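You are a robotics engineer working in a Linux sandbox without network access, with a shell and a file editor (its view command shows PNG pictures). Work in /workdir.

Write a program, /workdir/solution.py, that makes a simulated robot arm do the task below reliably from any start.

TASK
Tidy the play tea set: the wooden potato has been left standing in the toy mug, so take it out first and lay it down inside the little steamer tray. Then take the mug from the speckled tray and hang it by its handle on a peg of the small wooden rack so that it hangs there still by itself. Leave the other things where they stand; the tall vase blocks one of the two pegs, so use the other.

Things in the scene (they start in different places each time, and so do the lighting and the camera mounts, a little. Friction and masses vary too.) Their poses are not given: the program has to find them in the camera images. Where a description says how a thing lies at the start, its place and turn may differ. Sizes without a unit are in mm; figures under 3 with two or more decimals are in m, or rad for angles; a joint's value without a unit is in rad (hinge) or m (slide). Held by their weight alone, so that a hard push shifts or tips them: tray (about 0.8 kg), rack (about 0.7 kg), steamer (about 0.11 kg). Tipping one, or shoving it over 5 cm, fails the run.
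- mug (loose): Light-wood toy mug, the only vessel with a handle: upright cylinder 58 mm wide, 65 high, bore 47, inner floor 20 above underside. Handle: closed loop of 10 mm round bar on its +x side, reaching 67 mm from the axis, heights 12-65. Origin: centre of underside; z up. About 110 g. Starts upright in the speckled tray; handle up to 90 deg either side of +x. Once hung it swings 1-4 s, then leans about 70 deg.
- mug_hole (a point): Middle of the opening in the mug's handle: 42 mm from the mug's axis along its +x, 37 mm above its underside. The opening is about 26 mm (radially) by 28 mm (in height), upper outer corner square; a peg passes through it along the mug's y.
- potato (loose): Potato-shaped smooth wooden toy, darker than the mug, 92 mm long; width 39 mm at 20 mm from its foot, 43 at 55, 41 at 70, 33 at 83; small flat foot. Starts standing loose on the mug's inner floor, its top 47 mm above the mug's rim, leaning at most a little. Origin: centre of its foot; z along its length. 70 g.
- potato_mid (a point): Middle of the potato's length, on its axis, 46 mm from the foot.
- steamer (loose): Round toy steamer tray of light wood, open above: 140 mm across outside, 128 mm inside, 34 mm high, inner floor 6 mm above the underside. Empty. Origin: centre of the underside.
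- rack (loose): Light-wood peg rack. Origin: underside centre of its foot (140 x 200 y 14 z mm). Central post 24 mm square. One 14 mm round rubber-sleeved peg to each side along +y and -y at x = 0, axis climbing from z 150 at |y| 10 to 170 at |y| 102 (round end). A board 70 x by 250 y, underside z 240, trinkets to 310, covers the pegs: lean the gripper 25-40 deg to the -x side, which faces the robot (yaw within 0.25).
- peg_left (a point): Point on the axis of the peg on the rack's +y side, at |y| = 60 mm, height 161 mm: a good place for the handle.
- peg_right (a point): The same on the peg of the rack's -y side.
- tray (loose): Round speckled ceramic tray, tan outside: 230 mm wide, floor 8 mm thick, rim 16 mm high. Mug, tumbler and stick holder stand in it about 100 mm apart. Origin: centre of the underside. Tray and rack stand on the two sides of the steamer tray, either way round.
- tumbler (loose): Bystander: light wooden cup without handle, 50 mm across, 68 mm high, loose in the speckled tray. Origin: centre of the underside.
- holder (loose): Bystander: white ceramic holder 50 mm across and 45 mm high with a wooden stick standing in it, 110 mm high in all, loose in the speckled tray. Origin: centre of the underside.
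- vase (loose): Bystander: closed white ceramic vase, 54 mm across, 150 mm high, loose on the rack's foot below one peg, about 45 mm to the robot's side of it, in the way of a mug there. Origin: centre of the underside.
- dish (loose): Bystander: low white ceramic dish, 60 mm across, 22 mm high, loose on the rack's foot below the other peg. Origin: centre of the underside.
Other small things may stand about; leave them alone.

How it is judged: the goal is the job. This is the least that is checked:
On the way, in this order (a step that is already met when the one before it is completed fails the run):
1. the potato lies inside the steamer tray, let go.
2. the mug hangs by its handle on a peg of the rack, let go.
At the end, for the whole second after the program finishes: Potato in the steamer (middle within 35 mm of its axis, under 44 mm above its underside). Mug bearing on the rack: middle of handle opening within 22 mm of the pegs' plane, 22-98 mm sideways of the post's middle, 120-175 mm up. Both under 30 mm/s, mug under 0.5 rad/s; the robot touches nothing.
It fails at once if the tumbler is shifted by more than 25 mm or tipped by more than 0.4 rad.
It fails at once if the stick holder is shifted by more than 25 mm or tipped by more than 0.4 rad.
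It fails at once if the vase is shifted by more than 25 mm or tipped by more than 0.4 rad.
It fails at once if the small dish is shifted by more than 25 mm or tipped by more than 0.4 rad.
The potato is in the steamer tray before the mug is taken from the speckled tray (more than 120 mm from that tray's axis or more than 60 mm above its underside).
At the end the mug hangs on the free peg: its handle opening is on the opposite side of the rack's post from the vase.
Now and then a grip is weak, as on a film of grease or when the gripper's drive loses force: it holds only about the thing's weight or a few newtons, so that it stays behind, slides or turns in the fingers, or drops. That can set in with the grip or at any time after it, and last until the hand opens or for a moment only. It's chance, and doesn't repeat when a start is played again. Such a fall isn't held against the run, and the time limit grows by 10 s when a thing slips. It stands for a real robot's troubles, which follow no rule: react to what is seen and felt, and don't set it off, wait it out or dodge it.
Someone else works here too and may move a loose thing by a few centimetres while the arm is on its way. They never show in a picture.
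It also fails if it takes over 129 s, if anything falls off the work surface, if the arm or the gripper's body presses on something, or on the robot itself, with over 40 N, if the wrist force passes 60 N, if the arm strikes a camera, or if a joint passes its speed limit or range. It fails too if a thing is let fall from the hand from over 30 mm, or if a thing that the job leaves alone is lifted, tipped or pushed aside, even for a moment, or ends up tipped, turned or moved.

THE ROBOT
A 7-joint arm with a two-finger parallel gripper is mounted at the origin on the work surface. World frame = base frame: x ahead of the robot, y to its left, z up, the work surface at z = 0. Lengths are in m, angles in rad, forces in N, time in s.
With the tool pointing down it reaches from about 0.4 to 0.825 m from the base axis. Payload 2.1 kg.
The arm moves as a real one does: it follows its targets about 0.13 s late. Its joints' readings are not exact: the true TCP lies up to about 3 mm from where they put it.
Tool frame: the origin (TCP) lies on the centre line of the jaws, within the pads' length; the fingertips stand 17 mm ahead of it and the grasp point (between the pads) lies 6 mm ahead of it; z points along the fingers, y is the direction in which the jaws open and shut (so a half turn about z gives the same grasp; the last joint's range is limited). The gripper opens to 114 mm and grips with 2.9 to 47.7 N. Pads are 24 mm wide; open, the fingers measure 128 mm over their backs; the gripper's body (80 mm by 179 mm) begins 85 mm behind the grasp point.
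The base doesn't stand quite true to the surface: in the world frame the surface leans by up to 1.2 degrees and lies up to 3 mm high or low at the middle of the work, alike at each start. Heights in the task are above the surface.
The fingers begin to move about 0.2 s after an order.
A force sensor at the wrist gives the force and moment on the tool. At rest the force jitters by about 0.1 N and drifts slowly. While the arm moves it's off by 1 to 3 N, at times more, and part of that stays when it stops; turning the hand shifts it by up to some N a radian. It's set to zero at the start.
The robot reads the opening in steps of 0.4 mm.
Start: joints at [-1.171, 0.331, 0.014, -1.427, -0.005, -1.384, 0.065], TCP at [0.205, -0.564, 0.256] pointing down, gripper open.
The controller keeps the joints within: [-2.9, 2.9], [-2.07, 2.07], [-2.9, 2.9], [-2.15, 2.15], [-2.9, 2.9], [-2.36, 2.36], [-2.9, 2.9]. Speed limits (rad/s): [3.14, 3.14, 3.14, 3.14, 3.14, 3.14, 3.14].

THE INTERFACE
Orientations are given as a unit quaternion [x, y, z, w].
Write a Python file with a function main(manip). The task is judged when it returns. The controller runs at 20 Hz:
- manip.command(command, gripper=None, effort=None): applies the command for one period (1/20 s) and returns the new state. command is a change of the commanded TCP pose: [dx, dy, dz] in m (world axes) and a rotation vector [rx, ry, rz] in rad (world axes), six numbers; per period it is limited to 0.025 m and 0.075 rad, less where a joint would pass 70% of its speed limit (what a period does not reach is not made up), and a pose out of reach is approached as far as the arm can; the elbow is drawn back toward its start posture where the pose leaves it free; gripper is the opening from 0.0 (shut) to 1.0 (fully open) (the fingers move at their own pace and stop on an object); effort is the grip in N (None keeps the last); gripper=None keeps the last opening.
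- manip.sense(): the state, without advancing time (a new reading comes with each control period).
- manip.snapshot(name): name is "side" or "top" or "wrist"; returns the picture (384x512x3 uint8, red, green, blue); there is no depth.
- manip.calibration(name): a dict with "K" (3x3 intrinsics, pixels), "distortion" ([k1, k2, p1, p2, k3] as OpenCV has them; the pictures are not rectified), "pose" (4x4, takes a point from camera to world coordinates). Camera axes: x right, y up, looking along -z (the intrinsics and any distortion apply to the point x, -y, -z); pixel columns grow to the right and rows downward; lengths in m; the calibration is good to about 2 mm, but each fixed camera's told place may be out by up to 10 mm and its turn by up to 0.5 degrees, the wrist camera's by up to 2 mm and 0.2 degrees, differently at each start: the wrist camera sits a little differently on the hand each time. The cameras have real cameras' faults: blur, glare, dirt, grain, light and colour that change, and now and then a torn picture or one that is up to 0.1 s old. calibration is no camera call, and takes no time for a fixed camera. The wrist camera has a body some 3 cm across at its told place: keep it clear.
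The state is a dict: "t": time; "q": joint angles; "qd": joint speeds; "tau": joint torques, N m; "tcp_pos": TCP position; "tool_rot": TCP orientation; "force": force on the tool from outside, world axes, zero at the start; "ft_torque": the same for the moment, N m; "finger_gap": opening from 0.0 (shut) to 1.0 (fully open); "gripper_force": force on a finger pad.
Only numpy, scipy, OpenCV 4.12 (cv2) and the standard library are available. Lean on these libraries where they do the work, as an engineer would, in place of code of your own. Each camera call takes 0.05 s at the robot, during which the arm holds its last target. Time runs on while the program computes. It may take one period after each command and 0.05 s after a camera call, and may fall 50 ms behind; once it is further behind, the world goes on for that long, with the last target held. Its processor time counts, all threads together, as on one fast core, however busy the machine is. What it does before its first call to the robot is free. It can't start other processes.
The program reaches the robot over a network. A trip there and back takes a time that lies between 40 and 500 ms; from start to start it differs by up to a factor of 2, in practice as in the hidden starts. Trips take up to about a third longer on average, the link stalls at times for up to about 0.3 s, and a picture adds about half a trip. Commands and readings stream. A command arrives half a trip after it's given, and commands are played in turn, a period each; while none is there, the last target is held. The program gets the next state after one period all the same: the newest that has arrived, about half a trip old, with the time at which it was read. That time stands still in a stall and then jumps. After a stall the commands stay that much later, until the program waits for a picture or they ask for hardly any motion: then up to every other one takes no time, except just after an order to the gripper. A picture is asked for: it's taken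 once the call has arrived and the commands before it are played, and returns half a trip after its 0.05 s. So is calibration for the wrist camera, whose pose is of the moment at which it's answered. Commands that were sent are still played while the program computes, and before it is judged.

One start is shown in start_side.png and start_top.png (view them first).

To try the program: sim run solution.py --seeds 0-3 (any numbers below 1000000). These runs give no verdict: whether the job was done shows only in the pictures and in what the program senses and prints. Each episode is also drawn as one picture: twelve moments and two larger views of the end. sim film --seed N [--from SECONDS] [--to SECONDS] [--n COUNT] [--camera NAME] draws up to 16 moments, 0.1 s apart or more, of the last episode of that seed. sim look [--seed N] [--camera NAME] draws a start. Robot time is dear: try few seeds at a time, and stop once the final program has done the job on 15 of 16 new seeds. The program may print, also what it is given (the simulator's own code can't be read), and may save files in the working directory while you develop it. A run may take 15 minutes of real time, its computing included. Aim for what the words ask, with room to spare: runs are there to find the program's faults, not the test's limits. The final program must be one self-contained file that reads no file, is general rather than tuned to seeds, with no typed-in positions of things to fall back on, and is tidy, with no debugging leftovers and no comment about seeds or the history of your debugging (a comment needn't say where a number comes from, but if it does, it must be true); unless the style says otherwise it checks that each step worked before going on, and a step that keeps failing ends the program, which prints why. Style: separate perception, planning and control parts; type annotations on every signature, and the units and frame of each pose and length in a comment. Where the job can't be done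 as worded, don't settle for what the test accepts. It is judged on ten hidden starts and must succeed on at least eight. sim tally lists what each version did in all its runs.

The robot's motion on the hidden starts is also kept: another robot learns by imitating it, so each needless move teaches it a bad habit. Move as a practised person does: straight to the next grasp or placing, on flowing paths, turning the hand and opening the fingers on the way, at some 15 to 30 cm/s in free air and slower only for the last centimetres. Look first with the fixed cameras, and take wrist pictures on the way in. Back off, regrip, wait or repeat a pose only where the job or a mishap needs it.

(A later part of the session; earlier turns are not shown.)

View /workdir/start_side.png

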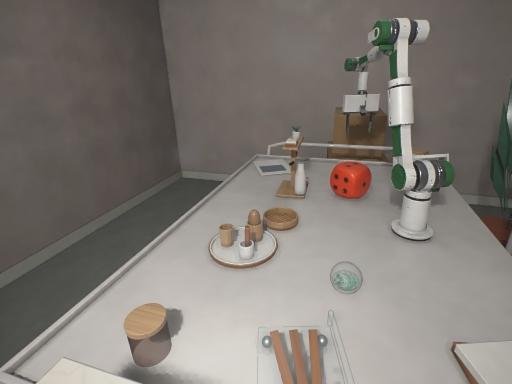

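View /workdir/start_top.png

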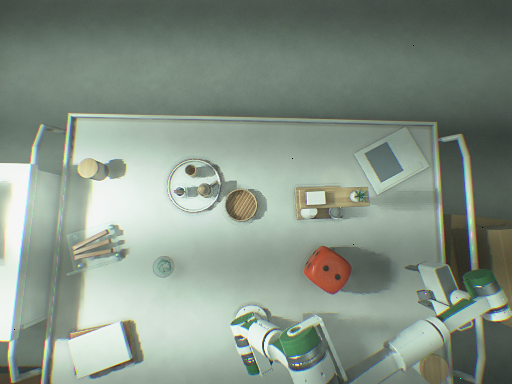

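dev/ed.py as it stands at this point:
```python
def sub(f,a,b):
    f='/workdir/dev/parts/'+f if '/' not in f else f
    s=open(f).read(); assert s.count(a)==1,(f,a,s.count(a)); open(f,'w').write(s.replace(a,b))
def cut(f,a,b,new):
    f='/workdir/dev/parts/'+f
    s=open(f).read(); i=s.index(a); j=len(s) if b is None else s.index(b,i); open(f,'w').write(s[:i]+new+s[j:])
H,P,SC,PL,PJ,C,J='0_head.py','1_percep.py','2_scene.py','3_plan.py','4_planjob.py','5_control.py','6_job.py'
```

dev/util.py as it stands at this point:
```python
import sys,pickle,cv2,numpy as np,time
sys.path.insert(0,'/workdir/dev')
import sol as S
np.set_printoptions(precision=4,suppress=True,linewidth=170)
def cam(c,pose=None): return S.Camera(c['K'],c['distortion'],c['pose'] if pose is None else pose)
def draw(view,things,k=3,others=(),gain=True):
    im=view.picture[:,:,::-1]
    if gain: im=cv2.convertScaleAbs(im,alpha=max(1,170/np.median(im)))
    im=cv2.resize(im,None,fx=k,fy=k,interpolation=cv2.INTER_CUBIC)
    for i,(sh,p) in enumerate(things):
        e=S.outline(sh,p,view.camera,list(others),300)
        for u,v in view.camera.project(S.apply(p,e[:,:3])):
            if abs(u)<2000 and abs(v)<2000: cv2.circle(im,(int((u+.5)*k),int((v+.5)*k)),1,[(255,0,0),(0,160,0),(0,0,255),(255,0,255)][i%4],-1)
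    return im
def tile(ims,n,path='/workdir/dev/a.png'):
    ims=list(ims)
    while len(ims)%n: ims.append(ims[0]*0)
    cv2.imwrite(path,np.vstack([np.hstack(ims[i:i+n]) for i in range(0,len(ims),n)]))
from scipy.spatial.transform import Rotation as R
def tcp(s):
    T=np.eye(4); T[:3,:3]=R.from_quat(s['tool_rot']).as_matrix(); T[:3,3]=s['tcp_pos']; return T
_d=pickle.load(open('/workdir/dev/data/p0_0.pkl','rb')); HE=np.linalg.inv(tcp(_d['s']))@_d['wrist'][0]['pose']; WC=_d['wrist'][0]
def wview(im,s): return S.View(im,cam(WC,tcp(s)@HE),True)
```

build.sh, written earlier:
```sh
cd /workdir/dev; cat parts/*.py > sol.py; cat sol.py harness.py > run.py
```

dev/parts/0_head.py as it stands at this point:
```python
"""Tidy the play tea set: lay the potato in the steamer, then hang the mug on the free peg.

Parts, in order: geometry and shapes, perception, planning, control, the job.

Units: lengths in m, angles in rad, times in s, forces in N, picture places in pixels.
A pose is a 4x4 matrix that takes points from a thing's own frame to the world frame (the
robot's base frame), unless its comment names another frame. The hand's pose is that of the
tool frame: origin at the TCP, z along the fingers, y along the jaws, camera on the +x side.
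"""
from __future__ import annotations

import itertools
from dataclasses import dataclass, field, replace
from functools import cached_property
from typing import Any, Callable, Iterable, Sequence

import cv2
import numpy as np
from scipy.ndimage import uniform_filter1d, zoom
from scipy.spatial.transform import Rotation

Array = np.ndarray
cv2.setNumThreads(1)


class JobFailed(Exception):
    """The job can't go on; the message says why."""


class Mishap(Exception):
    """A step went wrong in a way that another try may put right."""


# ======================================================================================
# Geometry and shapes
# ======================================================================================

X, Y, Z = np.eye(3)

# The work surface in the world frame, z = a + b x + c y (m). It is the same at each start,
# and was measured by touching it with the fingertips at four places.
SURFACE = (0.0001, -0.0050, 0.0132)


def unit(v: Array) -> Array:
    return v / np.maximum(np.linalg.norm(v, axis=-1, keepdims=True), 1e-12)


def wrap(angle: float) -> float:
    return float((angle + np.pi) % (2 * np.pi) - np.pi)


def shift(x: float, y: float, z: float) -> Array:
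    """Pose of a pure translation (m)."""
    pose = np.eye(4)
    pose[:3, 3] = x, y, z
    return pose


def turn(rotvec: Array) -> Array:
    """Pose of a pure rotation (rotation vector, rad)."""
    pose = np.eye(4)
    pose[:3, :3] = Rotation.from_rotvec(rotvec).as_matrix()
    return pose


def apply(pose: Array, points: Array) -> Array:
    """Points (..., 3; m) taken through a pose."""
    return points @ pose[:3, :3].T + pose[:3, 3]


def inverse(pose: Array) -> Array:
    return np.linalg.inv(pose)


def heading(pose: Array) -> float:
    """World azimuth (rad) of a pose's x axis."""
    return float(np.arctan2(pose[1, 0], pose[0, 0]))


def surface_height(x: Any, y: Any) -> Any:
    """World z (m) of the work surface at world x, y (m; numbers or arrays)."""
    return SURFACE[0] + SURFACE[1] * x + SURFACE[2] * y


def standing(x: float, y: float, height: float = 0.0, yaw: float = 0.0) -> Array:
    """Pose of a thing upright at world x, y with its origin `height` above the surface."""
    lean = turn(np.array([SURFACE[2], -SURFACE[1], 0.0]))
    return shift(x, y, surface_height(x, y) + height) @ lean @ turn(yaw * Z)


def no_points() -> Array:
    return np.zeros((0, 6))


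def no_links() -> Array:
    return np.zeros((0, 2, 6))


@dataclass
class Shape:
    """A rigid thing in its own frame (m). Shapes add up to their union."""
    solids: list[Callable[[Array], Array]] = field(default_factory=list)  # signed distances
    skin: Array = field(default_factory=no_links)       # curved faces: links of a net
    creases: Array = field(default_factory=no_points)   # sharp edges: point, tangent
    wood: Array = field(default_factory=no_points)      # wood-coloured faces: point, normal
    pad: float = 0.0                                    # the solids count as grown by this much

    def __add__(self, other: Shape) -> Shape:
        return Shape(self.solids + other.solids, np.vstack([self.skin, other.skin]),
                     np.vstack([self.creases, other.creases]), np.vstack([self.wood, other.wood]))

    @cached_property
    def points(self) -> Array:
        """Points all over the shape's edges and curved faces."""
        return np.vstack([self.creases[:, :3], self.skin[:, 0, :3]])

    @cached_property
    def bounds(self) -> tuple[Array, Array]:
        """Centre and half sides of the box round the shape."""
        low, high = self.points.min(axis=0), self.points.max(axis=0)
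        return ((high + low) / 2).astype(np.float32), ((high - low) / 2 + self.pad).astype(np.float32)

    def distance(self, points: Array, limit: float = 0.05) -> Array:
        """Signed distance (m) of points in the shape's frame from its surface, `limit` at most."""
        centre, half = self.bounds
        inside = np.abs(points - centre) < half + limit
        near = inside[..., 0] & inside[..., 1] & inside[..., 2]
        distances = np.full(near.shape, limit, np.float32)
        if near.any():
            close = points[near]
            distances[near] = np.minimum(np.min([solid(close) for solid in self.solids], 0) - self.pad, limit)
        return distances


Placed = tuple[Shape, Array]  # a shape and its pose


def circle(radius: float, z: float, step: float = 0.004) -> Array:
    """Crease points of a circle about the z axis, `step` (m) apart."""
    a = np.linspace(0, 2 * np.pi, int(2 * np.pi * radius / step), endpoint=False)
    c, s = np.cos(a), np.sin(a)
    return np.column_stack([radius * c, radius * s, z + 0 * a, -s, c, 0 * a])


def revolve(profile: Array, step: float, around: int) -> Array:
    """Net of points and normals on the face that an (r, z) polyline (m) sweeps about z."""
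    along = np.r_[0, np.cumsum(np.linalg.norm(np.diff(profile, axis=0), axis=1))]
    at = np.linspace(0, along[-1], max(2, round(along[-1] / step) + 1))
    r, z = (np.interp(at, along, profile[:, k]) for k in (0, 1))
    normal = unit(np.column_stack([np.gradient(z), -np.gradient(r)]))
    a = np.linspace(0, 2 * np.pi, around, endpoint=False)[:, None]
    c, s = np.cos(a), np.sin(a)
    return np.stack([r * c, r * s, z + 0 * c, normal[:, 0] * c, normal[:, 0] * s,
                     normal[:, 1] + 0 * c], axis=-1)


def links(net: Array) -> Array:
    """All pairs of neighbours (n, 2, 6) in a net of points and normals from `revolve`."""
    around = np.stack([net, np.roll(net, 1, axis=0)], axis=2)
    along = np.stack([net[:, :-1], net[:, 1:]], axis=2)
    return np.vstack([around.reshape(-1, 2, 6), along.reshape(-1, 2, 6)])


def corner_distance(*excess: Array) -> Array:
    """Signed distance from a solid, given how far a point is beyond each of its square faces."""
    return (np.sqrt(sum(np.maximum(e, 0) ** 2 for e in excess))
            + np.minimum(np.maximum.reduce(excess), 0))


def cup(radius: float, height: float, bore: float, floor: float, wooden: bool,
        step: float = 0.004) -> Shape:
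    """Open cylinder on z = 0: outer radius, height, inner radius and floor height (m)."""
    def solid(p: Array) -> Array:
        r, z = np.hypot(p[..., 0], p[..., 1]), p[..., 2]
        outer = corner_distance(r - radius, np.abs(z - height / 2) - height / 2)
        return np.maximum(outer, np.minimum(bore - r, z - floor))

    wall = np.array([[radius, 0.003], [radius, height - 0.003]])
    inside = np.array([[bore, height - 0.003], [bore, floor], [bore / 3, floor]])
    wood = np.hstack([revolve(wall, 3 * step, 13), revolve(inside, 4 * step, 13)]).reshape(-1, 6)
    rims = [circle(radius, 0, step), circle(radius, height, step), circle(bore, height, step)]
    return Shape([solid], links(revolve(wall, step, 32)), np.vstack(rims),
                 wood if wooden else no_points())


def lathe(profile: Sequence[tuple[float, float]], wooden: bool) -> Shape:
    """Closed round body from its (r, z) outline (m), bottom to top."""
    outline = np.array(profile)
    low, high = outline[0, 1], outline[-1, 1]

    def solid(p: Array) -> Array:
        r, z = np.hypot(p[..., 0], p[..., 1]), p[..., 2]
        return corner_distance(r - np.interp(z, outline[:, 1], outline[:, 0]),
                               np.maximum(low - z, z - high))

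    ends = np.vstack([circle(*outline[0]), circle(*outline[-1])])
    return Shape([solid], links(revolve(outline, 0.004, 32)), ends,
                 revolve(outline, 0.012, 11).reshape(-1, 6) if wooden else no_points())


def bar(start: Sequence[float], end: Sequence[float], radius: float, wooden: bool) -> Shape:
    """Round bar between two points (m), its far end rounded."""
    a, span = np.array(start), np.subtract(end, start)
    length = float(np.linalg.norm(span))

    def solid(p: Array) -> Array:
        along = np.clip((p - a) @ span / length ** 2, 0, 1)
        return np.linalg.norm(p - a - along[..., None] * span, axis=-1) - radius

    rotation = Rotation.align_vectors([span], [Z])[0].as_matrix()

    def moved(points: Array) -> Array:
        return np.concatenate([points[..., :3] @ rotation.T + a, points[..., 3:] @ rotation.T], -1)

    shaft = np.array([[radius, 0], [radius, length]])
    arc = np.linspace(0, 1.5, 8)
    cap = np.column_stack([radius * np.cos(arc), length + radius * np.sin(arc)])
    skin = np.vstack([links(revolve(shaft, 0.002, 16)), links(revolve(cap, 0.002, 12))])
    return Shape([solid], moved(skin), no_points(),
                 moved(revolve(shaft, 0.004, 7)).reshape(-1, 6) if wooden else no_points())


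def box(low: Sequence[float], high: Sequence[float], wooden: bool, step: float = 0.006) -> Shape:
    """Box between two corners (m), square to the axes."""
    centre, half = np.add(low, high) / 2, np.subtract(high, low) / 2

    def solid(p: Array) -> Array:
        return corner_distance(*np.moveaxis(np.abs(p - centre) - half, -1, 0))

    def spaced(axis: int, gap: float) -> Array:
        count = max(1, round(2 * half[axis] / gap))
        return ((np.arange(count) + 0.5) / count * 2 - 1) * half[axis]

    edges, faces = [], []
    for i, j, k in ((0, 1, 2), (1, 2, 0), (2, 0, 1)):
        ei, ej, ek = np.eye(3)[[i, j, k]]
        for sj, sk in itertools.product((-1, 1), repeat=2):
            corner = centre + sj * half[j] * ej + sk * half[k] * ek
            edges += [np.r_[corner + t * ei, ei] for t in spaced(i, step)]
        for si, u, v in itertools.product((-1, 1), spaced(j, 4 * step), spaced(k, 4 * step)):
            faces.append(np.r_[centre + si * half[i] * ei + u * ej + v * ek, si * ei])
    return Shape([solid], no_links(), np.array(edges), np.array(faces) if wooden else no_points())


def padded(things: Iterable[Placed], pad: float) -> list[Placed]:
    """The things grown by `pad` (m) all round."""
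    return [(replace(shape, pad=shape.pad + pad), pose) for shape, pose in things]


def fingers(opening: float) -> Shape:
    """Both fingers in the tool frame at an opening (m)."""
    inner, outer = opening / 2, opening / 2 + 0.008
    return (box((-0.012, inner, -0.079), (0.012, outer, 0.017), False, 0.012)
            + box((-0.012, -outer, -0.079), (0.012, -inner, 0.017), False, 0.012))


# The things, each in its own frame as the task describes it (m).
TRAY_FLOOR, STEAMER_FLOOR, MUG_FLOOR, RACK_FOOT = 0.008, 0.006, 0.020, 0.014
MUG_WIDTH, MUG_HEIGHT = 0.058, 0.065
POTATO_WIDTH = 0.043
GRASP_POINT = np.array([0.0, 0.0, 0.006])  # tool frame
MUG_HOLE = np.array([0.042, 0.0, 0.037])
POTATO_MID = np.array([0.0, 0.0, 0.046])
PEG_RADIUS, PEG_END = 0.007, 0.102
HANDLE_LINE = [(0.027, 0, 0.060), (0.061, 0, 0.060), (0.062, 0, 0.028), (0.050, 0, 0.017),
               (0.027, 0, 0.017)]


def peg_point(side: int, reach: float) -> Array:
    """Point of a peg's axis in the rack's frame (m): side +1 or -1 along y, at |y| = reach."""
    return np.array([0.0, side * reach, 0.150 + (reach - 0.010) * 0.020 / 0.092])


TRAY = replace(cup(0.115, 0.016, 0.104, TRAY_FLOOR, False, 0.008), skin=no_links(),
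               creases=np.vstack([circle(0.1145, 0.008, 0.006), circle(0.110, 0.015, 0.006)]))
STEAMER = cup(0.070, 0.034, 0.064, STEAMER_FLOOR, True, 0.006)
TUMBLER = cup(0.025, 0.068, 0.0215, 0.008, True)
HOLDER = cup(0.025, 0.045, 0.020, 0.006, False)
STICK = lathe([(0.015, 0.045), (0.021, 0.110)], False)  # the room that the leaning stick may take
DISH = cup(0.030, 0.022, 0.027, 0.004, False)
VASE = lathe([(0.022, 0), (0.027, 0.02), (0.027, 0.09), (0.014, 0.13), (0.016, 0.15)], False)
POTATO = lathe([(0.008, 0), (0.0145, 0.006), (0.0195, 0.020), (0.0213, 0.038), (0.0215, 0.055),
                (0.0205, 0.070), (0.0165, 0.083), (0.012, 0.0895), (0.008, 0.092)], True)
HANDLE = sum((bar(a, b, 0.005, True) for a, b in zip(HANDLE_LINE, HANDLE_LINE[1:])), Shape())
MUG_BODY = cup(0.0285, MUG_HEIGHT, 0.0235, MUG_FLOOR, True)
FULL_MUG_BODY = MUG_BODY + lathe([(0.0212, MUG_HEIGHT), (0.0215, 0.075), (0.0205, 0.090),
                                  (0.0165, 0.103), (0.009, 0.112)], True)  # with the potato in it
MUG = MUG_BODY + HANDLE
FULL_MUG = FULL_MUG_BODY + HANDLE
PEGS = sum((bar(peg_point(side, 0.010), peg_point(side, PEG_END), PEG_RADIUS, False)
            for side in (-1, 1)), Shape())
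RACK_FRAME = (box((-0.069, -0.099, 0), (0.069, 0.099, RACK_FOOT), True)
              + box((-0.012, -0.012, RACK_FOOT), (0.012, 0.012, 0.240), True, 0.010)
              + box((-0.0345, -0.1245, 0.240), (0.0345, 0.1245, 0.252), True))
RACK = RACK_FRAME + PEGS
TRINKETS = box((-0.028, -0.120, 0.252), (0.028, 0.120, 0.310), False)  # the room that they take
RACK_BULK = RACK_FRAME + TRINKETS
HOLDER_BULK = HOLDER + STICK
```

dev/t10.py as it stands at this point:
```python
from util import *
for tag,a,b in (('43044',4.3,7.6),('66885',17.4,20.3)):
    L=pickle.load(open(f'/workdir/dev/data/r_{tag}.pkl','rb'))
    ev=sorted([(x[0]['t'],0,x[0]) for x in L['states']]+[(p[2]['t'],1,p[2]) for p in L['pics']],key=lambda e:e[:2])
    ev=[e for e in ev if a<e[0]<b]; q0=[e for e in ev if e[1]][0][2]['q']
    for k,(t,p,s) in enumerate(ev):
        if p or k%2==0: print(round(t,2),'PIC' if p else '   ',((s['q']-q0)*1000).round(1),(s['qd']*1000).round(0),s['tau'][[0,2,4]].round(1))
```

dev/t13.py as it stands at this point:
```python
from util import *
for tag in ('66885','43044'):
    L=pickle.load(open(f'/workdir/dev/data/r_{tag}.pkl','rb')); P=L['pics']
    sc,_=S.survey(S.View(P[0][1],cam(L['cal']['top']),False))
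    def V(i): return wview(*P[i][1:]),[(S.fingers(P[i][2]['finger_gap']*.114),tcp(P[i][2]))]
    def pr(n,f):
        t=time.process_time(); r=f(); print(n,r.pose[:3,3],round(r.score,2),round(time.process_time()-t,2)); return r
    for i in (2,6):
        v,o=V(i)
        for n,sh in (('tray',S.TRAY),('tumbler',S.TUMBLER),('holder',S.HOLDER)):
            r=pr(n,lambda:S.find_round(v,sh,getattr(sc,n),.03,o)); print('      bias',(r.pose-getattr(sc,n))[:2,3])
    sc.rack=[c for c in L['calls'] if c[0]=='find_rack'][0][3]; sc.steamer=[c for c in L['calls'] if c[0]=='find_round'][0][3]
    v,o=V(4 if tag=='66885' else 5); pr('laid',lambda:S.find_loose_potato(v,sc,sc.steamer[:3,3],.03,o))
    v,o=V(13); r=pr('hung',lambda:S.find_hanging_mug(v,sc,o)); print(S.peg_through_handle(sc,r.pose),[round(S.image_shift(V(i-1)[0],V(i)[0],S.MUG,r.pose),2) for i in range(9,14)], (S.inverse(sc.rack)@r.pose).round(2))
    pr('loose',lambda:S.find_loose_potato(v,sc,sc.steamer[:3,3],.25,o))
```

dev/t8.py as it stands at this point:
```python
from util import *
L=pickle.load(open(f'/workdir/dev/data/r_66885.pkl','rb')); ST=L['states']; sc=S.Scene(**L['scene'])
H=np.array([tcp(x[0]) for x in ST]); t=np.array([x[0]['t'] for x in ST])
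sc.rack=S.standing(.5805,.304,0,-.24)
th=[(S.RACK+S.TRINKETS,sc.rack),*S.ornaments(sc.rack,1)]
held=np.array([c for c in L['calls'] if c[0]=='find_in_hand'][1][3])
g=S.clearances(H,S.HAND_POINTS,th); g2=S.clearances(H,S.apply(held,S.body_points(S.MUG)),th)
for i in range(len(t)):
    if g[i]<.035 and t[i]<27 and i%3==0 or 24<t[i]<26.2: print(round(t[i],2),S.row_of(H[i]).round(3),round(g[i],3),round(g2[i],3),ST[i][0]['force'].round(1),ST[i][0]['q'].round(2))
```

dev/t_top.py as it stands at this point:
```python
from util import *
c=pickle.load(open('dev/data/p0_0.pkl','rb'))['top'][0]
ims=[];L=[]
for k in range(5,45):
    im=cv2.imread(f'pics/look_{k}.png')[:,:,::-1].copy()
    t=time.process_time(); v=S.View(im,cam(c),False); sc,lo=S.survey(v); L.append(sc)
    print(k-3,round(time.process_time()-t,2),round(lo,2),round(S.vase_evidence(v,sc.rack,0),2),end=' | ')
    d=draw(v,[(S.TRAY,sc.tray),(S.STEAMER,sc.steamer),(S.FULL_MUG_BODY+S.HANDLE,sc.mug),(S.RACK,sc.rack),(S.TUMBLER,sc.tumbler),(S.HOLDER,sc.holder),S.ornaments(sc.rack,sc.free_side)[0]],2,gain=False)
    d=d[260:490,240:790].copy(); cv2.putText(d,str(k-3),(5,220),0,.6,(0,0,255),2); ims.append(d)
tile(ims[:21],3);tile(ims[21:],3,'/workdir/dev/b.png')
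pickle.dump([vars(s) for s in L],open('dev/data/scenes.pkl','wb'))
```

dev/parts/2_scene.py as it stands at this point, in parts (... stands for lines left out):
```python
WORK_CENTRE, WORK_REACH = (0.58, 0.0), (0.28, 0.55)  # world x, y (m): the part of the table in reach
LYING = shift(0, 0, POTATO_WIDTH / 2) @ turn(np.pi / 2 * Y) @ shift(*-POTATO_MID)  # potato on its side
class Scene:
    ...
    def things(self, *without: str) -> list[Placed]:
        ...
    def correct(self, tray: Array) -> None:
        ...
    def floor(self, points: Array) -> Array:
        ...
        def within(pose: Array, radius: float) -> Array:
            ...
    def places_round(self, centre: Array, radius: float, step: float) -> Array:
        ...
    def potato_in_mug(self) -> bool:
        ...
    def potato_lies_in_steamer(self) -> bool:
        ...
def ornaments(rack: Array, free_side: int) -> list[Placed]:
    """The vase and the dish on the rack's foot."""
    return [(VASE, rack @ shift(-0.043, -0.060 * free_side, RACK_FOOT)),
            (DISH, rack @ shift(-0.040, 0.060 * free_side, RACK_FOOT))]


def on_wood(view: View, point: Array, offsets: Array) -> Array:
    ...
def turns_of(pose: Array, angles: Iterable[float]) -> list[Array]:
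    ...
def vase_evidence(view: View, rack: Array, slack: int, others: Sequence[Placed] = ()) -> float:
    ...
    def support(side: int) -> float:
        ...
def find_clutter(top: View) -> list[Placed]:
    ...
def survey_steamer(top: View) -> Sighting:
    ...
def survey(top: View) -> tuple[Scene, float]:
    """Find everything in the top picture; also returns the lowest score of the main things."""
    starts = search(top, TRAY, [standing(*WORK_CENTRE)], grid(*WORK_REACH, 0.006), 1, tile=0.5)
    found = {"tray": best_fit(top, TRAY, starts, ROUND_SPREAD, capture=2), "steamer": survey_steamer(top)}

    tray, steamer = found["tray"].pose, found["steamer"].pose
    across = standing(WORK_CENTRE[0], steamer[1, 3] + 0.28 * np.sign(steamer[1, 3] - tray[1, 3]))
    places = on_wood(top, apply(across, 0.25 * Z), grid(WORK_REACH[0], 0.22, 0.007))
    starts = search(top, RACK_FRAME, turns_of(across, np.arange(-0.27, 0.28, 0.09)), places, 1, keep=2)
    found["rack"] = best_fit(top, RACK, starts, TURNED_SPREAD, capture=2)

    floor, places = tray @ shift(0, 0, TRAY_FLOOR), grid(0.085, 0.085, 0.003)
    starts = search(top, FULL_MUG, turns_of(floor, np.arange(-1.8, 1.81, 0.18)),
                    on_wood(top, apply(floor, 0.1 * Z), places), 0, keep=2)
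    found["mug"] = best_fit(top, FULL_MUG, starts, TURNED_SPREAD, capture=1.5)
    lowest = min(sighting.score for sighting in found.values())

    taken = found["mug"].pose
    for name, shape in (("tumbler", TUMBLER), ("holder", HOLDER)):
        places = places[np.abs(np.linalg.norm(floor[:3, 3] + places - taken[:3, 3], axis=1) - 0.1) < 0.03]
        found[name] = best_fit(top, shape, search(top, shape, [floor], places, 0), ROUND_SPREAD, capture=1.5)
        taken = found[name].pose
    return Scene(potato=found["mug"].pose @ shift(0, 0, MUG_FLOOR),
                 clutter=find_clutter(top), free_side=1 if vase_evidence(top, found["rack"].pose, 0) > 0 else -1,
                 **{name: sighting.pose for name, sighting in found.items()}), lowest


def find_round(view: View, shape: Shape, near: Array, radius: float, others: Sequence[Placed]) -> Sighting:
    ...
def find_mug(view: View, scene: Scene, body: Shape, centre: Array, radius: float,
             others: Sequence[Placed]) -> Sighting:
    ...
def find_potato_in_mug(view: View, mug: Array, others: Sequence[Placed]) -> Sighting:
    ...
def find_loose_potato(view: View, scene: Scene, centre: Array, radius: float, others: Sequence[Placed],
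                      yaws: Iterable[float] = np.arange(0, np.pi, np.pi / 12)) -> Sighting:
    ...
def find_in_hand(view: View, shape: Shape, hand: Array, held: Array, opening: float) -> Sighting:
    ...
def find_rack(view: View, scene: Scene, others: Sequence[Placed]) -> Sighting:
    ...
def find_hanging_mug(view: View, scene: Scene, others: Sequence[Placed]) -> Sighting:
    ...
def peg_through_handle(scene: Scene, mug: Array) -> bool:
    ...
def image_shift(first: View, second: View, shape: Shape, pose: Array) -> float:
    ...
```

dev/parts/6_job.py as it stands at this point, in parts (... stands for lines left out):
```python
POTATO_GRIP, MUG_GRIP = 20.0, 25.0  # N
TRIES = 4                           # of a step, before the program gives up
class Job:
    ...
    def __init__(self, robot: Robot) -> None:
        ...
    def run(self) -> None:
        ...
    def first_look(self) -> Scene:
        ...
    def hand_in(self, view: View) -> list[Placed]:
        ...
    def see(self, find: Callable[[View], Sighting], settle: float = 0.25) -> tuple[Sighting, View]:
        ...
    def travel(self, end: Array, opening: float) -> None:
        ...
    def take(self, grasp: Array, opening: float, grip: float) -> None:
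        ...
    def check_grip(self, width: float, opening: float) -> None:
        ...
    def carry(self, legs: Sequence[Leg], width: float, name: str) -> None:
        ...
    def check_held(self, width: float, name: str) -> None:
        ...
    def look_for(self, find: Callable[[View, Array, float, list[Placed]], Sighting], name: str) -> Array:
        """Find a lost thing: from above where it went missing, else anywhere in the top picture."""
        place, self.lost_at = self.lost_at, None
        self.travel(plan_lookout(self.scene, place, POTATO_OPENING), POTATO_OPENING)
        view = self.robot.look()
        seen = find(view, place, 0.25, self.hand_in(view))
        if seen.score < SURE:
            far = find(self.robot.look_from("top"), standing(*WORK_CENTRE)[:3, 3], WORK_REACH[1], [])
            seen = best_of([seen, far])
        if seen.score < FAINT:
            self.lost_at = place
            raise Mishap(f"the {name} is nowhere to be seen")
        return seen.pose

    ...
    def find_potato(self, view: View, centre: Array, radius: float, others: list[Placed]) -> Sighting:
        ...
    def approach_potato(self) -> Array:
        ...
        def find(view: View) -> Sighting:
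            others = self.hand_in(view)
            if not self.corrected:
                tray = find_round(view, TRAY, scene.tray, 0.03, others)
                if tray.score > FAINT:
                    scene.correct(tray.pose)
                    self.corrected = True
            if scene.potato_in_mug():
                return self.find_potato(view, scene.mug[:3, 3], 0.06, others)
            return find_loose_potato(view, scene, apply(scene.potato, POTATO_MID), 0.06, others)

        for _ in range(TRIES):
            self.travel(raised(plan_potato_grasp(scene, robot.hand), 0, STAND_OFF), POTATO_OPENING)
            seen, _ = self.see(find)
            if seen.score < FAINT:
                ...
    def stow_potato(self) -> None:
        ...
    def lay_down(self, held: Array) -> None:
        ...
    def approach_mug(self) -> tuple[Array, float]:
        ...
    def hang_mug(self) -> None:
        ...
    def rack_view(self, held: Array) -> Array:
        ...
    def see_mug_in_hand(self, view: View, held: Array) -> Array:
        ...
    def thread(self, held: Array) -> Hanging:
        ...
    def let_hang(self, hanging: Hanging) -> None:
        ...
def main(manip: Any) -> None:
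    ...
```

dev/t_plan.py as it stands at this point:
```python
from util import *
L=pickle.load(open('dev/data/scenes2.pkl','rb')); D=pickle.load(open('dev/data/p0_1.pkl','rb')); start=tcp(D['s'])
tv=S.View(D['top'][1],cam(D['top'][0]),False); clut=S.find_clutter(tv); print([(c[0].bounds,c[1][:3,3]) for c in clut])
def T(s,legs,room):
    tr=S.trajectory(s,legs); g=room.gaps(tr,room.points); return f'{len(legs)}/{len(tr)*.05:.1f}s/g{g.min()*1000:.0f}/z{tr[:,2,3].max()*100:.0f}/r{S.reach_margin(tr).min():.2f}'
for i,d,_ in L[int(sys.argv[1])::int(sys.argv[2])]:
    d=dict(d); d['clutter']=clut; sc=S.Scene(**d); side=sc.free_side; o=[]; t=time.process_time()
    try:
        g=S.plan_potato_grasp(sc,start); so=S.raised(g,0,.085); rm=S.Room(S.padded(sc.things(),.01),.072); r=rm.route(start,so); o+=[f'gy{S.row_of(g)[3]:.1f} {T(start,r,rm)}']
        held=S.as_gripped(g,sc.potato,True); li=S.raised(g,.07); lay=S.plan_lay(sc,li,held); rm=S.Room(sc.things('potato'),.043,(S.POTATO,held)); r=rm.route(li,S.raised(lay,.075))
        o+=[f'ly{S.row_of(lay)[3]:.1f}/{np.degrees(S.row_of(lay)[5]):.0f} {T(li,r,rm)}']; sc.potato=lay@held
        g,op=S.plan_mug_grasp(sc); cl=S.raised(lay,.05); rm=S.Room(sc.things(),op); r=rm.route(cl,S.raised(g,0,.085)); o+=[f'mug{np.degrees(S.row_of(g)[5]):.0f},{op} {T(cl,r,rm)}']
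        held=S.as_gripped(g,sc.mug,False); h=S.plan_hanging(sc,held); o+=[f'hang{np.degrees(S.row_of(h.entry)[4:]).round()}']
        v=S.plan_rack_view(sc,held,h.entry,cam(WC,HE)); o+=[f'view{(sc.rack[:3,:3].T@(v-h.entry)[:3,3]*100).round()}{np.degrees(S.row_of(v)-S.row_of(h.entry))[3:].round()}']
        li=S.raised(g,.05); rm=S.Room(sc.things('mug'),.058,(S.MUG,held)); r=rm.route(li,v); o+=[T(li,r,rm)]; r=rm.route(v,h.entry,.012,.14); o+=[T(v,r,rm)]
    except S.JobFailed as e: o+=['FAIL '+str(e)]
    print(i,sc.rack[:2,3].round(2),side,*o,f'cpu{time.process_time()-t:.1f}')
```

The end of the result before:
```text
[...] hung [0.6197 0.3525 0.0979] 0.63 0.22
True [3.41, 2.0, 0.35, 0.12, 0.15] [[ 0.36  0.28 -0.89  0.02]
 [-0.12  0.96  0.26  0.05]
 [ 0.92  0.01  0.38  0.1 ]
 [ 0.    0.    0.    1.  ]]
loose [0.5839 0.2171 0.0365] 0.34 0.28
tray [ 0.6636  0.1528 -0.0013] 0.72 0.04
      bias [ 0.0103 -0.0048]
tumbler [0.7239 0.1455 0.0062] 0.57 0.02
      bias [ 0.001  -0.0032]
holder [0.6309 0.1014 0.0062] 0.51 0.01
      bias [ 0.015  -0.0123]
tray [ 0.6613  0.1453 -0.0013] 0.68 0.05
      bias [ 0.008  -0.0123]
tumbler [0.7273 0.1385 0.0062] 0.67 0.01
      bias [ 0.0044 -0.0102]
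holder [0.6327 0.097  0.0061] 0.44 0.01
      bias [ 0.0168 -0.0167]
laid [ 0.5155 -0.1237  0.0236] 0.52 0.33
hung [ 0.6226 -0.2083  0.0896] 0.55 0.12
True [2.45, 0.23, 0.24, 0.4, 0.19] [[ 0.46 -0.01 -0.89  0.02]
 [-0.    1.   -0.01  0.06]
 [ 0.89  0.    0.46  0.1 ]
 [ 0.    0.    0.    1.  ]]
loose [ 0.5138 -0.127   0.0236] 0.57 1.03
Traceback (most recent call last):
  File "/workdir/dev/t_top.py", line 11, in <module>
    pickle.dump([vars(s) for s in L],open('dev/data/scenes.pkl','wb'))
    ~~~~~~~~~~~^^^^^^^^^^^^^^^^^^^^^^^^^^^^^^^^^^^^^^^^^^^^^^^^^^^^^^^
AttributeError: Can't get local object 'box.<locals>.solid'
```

```bash
cd /workdir/dev; sed -i '$d' t_top.py; python3 - <<'E'
from ed import *
sub(H,'''        step: float = 0.004) -> Shape:
    """Open cylinder on z = 0: outer radius, height, inner radius and floor height (m)."""''','''        step: float = 0.004, taper: float = 0.0) -> Shape:
    """Open vessel on z = 0: radius, height, inner radius, floor height, and by how much it is
    narrower at the bottom (all m)."""''')
sub(H,"corner_distance(r - radius, np.abs","corner_distance(r - radius + taper * (1 - z / height), np.abs")
sub(H,"wall = np.array([[radius, 0.003], [radius, height - 0.003]])","wall = np.array([[radius - taper, 0.001], [radius, height - 0.001]])")
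sub(H,"circle(radius, 0, step)","circle(radius - taper, 0, step)")
sub(H,"[bore, floor], [bore / 3","[bore - taper, floor], [bore / 3")
E
sh build.sh; cd ..; cat > dev/t14.py <<'E'
from util import *
import itertools
views={k:[] for k in('tumbler','dish','mug','held','holder','steamer')}
for tag in ('66885','43044'):
    L=pickle.load(open(f'/workdir/dev/data/r_{tag}.pkl','rb')); P=L['pics']
    sc,_=S.survey(S.View(P[0][1],cam(L['cal']['top']),False))
    def V(i): return wview(*P[i][1:]),[(S.fingers(P[i][2]['finger_gap']*.114),tcp(P[i][2]))]
    for i in (2,6):
        v,o=V(i); views['tumbler'].append((v,o,S.find_round(v,S.TUMBLER,sc.tumbler,.03,o).pose)); views['holder'].append((v,o,S.find_round(v,S.HOLDER,sc.holder,.03,o).pose))
    rack=[c for c in L['calls'] if c[0]=='find_rack'][0][3]
    for i in (7,13):
        v,o=V(i); p=S.find_round(v,S.DISH,S.ornaments(rack,1)[1][1],.012,o); views['dish'].append((v,o,p.pose)); print('dish',(S.inverse(rack)@p.pose)[:3,3],p.score)
    v,o=V(13); p=S.find_round(v,S.VASE,S.ornaments(rack,1)[0][1],.012,o); print('vase',(S.inverse(rack)@p.pose)[:3,3],p.score)
    for c in L['calls']:
        v,o=V(c[2])
        if c[0]=='find_mug' and c[1]==['MUG_BODY']: views['mug'].append((v,o,c[3]))
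        if c[0]=='find_round': views['steamer'].append((v,o,c[3]))
        if c[0]=='find_in_hand' and c[1]==['MUG']: views['held'].append((v,o,o[0][1]@c[3]))
def sc(k,sh,sp=S.ROUND_SPREAD): 
    f=[S.fit(v,sh,p,sp,o) for v,o,p in views[k]]; return np.mean([S.likeness(v,sh,x.pose,S.HERE,0,o,300)[0] for x,(v,o,p) in zip(f,views[k])])
def best(k,mk,*r,**kw):
    res=sorted([(round(sc(k,mk(*a),**kw),3),a) for a in itertools.product(*r)],reverse=True); print(k,res[:5])
best('tumbler',lambda r,b,t:S.cup(r,.068,b,.008,True,taper=t),(.024,.025),(.02,.021,.022),(0,.002,.003,.004,.005))
best('holder',lambda r,b,t:S.cup(r,.045,b,.008,False,taper=t),(.024,.025),(.019,.02,.021),(0,.002,.004))
best('dish',lambda r,b,t:S.cup(r,.022,b,.004,False,taper=t),(.029,.03),(.026,.027,.028),(0,.004,.008))
best('steamer',lambda r,b,t:S.cup(r,.034,b,.006,True,.006,taper=t),(.068,.069,.07),(.063,.064,.065),(0,.002))
for k in('mug','held'): best(k,lambda r,b,t:S.cup(r,.065,b,.02,True,taper=t)+S.HANDLE,(.0275,.028,.0285,.029),(.0235,.024,.0245),(-.0005,0,.001,.002),sp=(.003,.003,.001,.01,.02,.05))
def hd(x,z,x2,z2,x3,z3):
    H=[(0.027,0,z),(x,0,z),(x2,0,z2),(x3,0,z3),(0.027,0,z3)]; return S.MUG_BODY+sum((S.bar(a,b,.005,True) for a,b in zip(H,H[1:])),S.Shape())
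views['both']=views['mug']+views['held']
best('both',hd,(.06,.061,.062),(.059,.06),(.062,.063),(.024,.028,.033),(.05,.055),(.017,),sp=(.003,.003,.001,.01,.02,.05))
E
python3 dev/t14.py; python3 - <<'E'
import sys; sys.path.insert(0,'dev')
from util import *
c=pickle.load(open('dev/data/p0_0.pkl','rb'))['top'][0]
v=S.View(cv2.imread('pics/look_9.png')[:,:,::-1].copy(),cam(c),False); sc,lo=S.survey(v); print(sc.tray[:3,3],sc.steamer[:3,3],sc.rack[:3,3],sc.mug[:3,3])
for sh in (S.TRAY,S.cup(.115,.016,.107,.008,False,.008)):
  for p in S.search(v,sh,[S.standing(.58,0)],S.grid(.28,.55,.006),1,keep=3): f=S.fit(v,sh,p,S.ROUND_SPREAD,capture=2); print(p[:2,3],S.likeness(v,sh,p,S.HERE,1),f.pose[:2,3],f.score)
E
```

```text
dish [-0.0427  0.0605  0.014 ] 0.3851535631262738
dish [-0.0401  0.056   0.0141] 0.4888257727158808
vase [-0.0409 -0.0632  0.0139] 0.5028635420889225
dish [-0.0428  0.0552  0.014 ] 0.6123423740781587
dish [-0.0469  0.0515  0.014 ] 0.36021773879592484
vase [-0.0413 -0.059   0.0138] 0.3618826105974723
tumbler [(np.float64(0.601), (0.024, 0.02, 0.003)), (np.float64(0.587), (0.024, 0.021, 0.003)), (np.float64(0.584), (0.024, 0.02, 0.004)), (np.float64(0.584), (0.024, 0.02, 0.002)), (np.float64(0.583), (0.024, 0.021, 0.004))]
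holder [(np.float64(0.297), (0.025, 0.019, 0)), (np.float64(0.295), (0.024, 0.019, 0)), (np.float64(0.288), (0.025, 0.019, 0.002)), (np.float64(0.287), (0.025, 0.02, 0)), (np.float64(0.276), (0.024, 0.019, 0.002))]
dish [(np.float64(0.473), (0.029, 0.028, 0.004)), (np.float64(0.456), (0.029, 0.028, 0)), (np.float64(0.409), (0.029, 0.028, 0.008)), (np.float64(0.406), (0.029, 0.027, 0.004)), (np.float64(0.392), (0.029, 0.027, 0.008))]
steamer [(np.float64(0.458), (0.069, 0.064, 0)), (np.float64(0.454), (0.068, 0.063, 0)), (np.float64(0.441), (0.068, 0.064, 0)), (np.float64(0.44), (0.069, 0.063, 0.002)), (np.float64(0.437), (0.069, 0.065, 0))]
mug [(np.float64(0.455), (0.0285, 0.0235, 0)), (np.float64(0.454), (0.0285, 0.0235, -0.0005)), (np.float64(0.446), (0.028, 0.0235, 0)), (np.float64(0.444), (0.0285, 0.024, 0)), (np.float64(0.444), (0.028, 0.0235, -0.0005))]
held [(np.float64(0.48), (0.0285, 0.024, -0.0005)), (np.float64(0.477), (0.029, 0.024, 0)), (np.float64(0.477), (0.0285, 0.0235, -0.0005)), (np.float64(0.475), (0.029, 0.024, -0.0005)), (np.float64(0.473), (0.0285, 0.024, 0))]
both [(np.float64(0.479), (0.06, 0.059, 0.062, 0.033, 0.05, 0.017)), (np.float64(0.478), (0.06, 0.059, 0.063, 0.033, 0.055, 0.017)), (np.float64(0.477), (0.06, 0.059, 0.062, 0.033, 0.055, 0.017)), (np.float64(0.477), (0.06, 0.059, 0.062, 0.028, 0.055, 0.017)), (np.float64(0.473), (0.06, 0.059, 0.063, 0.033, 0.05, 0.017))]
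[ 0.6052  0.1086 -0.0015] [ 0.5548  0.1069 -0.0013] [ 0.8173 -0.2054 -0.0067] [0.5218 0.1368 0.0073]
[0.604 0.108] [0.47] [0.6052 0.1086] 0.45030874364516316
[0.652 0.318] [0.3121] [0.6511 0.316 ] 0.3074200230260049
[0.328 0.288] [0.2342] [0.3231 0.2937] 0.18982212760231712
[ 0.664 -0.108] [0.3836] [ 0.6687 -0.102 ] 0.40738344478036115
[0.646 0.312] [0.2757] [0.6501 0.3153] 0.25299562422256894
[ 0.76  -0.102] [0.2023] [ 0.764  -0.1114] 0.22347693216233028
```

```bash
cd /workdir/dev; python3 - <<'E'
from ed import *
cut(H,'TRAY = replace','STEAMER = cup','TRAY = cup(0.114, 0.016, 0.106, TRAY_FLOOR, False, 0.008)\n')
sub(H,'cup(0.070, 0.034, 0.064','cup(0.069, 0.034, 0.064')
sub(H,'cup(0.025, 0.068, 0.0215, 0.008, True)','cup(0.0245, 0.068, 0.0205, 0.008, True, taper=0.003)')
sub(H,'cup(0.025, 0.045, 0.020,','cup(0.025, 0.045, 0.019,')
sub(H,'cup(0.030, 0.022, 0.027, 0.004, False)','cup(0.0295, 0.022, 0.0275, 0.004, False, taper=0.004)')
sub(H,'(0.027, 0, 0.060), (0.061, 0, 0.060), (0.062, 0, 0.028), (0.050, 0, 0.017)','(0.027, 0, 0.0595), (0.0605, 0, 0.0595), (0.062, 0, 0.031), (0.052, 0, 0.017)')
sub(SC,'shift(-0.043, -0.060 * free_side','shift(-0.042, -0.061 * free_side')
sub(SC,'shift(-0.040, 0.060 * free_side','shift(-0.042, 0.056 * free_side')
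sub(SC,', 1, tile=0.5)',', 1)')
sub(J,'''        if seen.score < FAINT:
            self.lost_at = place''','''        if seen.score < (SURE + FAINT) / 2:
            self.lost_at = place''')
E
sh build.sh; cd ..; cat > dev/t15.py <<'E'
from util import *
import itertools
V=[]
for tag in ('66885','43044'):
    L=pickle.load(open(f'/workdir/dev/data/r_{tag}.pkl','rb')); P=L['pics']; tv=S.View(P[0][1],cam(L['cal']['top']),False)
    sc,_=S.survey(tv)
    for i in (2,6):
        v,o=wview(*P[i][1:]),[(S.fingers(P[i][2]['finger_gap']*.114),tcp(P[i][2]))]
        b=[(S.find_round(v,sh,p,.03,o).pose-p)[:2,3] for sh,p in ((S.TUMBLER,sc.tumbler),(S.HOLDER,sc.holder))]; print(b); V.append((v,o,sc,b[0],tv))
for r,h,b in itertools.product((.112,.114,.116),(.012,.016),(.103,.106,.109)):
    sh=S.cup(r,h,b,.008,False,.008); f=[S.find_round(v,sh,sc.tray,.03,o) for v,o,sc,_,_ in V]
    print(r,h,b,np.mean([x.score for x in f]).round(2),np.array([((x.pose-S.fit(v[4],sh,v[2].tray,S.ROUND_SPREAD,capture=2).pose)[:2,3]-v[3])*1000 for x,v in zip(f,V)]).ravel().round(0))
E
python3 dev/t15.py; cat > dev/t_top2.py <<'E'
from util import *
c=pickle.load(open('dev/data/p0_1.pkl','rb'))['top'][0]; ims=[]
for i,d,pose in pickle.load(open('dev/data/scenes2.pkl','rb')):
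    v=S.View(cv2.imread(f'pics/look_{i+3}.png')[:,:,::-1].copy(),cam(c,pose),False); sc,lo=S.survey(v); e=S.vase_evidence(v,sc.rack,0)
    ch=max(np.abs(getattr(sc,n)-d[n])[:2,3].max() for n in('tray','steamer','mug','rack'))
    if lo<.33 or abs(e)<.12 or ch>.005 or sc.free_side!=d['free_side'] or i==57:
        print(i,round(lo,2),round(e,2),round(ch,3),len(sc.clutter))
        o=draw(v,[(S.TRAY,sc.tray),(S.FULL_MUG,sc.mug),(S.RACK,sc.rack),(S.TUMBLER,sc.tumbler),(S.HOLDER,sc.holder),S.ornaments(sc.rack,sc.free_side)[0]],2.5,gain=False)
        o=o[325:610,300:980].copy(); cv2.putText(o,str(i),(5,270),0,.6,(0,0,255),2); ims.append(o)
tile(ims,3)
E
python3 dev/t_top2.py
```

View /workdir/dev/a.png

```text
[array([0.0002, 0.0064]), array([-0.0059,  0.0115])]
[array([-0.0059,  0.0037]), array([-0.0109,  0.0036])]
[array([ 0.0021, -0.0019]), array([ 0.0137, -0.0118])]
[array([ 0.0063, -0.0077]), array([ 0.0112, -0.0142])]
0.112 0.012 0.103 0.57 [ 9.  3. 12.  3.  4. -2.  1.  1.]
0.112 0.012 0.106 0.57 [ 2. -2.  2.  4. 12. -2.  3. -5.]
0.112 0.012 0.109 0.61 [ 3. -3. 10. -2.  5. -3.  2. -7.]
0.112 0.016 0.103 0.59 [10.  4. 11.  7.  3.  0.  3.  0.]
0.112 0.016 0.106 0.59 [ 4. -3.  5.  3. 10. -3.  4. -5.]
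0.112 0.016 0.109 0.63 [ 2. -2.  0. -2.  5. -6.  4. -5.]
0.114 0.012 0.103 0.6 [ 5.  3.  7.  4.  3. -2. -0.  0.]
0.114 0.012 0.106 0.57 [ 3. -1.  5. -0. 12. -2.  4. -4.]
0.114 0.012 0.109 0.65 [ 4. -4.  3.  0. 11. -7.  4. -8.]
0.114 0.016 0.103 0.59 [11.  3.  6.  3.  6.  0.  6. -1.]
0.114 0.016 0.106 0.61 [ 5.  1.  6.  4. 12. -1.  4. -4.]
0.114 0.016 0.109 0.68 [ 3. -0.  3.  2.  5. -5.  7. -6.]
0.116 0.012 0.103 0.56 [ 1. -3. -0. -3.  6.  1.  4.  3.]
0.116 0.012 0.106 0.59 [ 2. -1.  3.  2.  9. -5.  2. -1.]
0.116 0.012 0.109 0.66 [-0. -0. -0. -0. 12. -5.  9. -5.]
0.116 0.016 0.103 0.55 [ 2. -2.  4. -0.  9.  2.  7.  2.]
0.116 0.016 0.106 0.63 [ 1. -1.  3. -1. 13.  1.  6. -1.]
0.116 0.016 0.109 0.63 [ 1. -1.  3.  0.  9. -2. 12. -5.]
3 0.53 -0.24 0.097 1
10 0.53 -0.1 0.0 1
13 0.29 0.43 0.001 1
14 0.52 -0.11 0.001 1
25 0.41 0.07 0.001 1
37 0.4 0.11 0.004 1
39 0.39 -0.01 0.001 1
57 0.6 -0.3 0.0 1
58 0.29 0.15 0.022 1
65 0.23 -0.28 0.001 1
72 0.3 0.51 0.001 1
73 0.58 -0.11 0.001 1
76 0.29 0.17 0.001 1
79 0.59 -0.09 0.002 1
```

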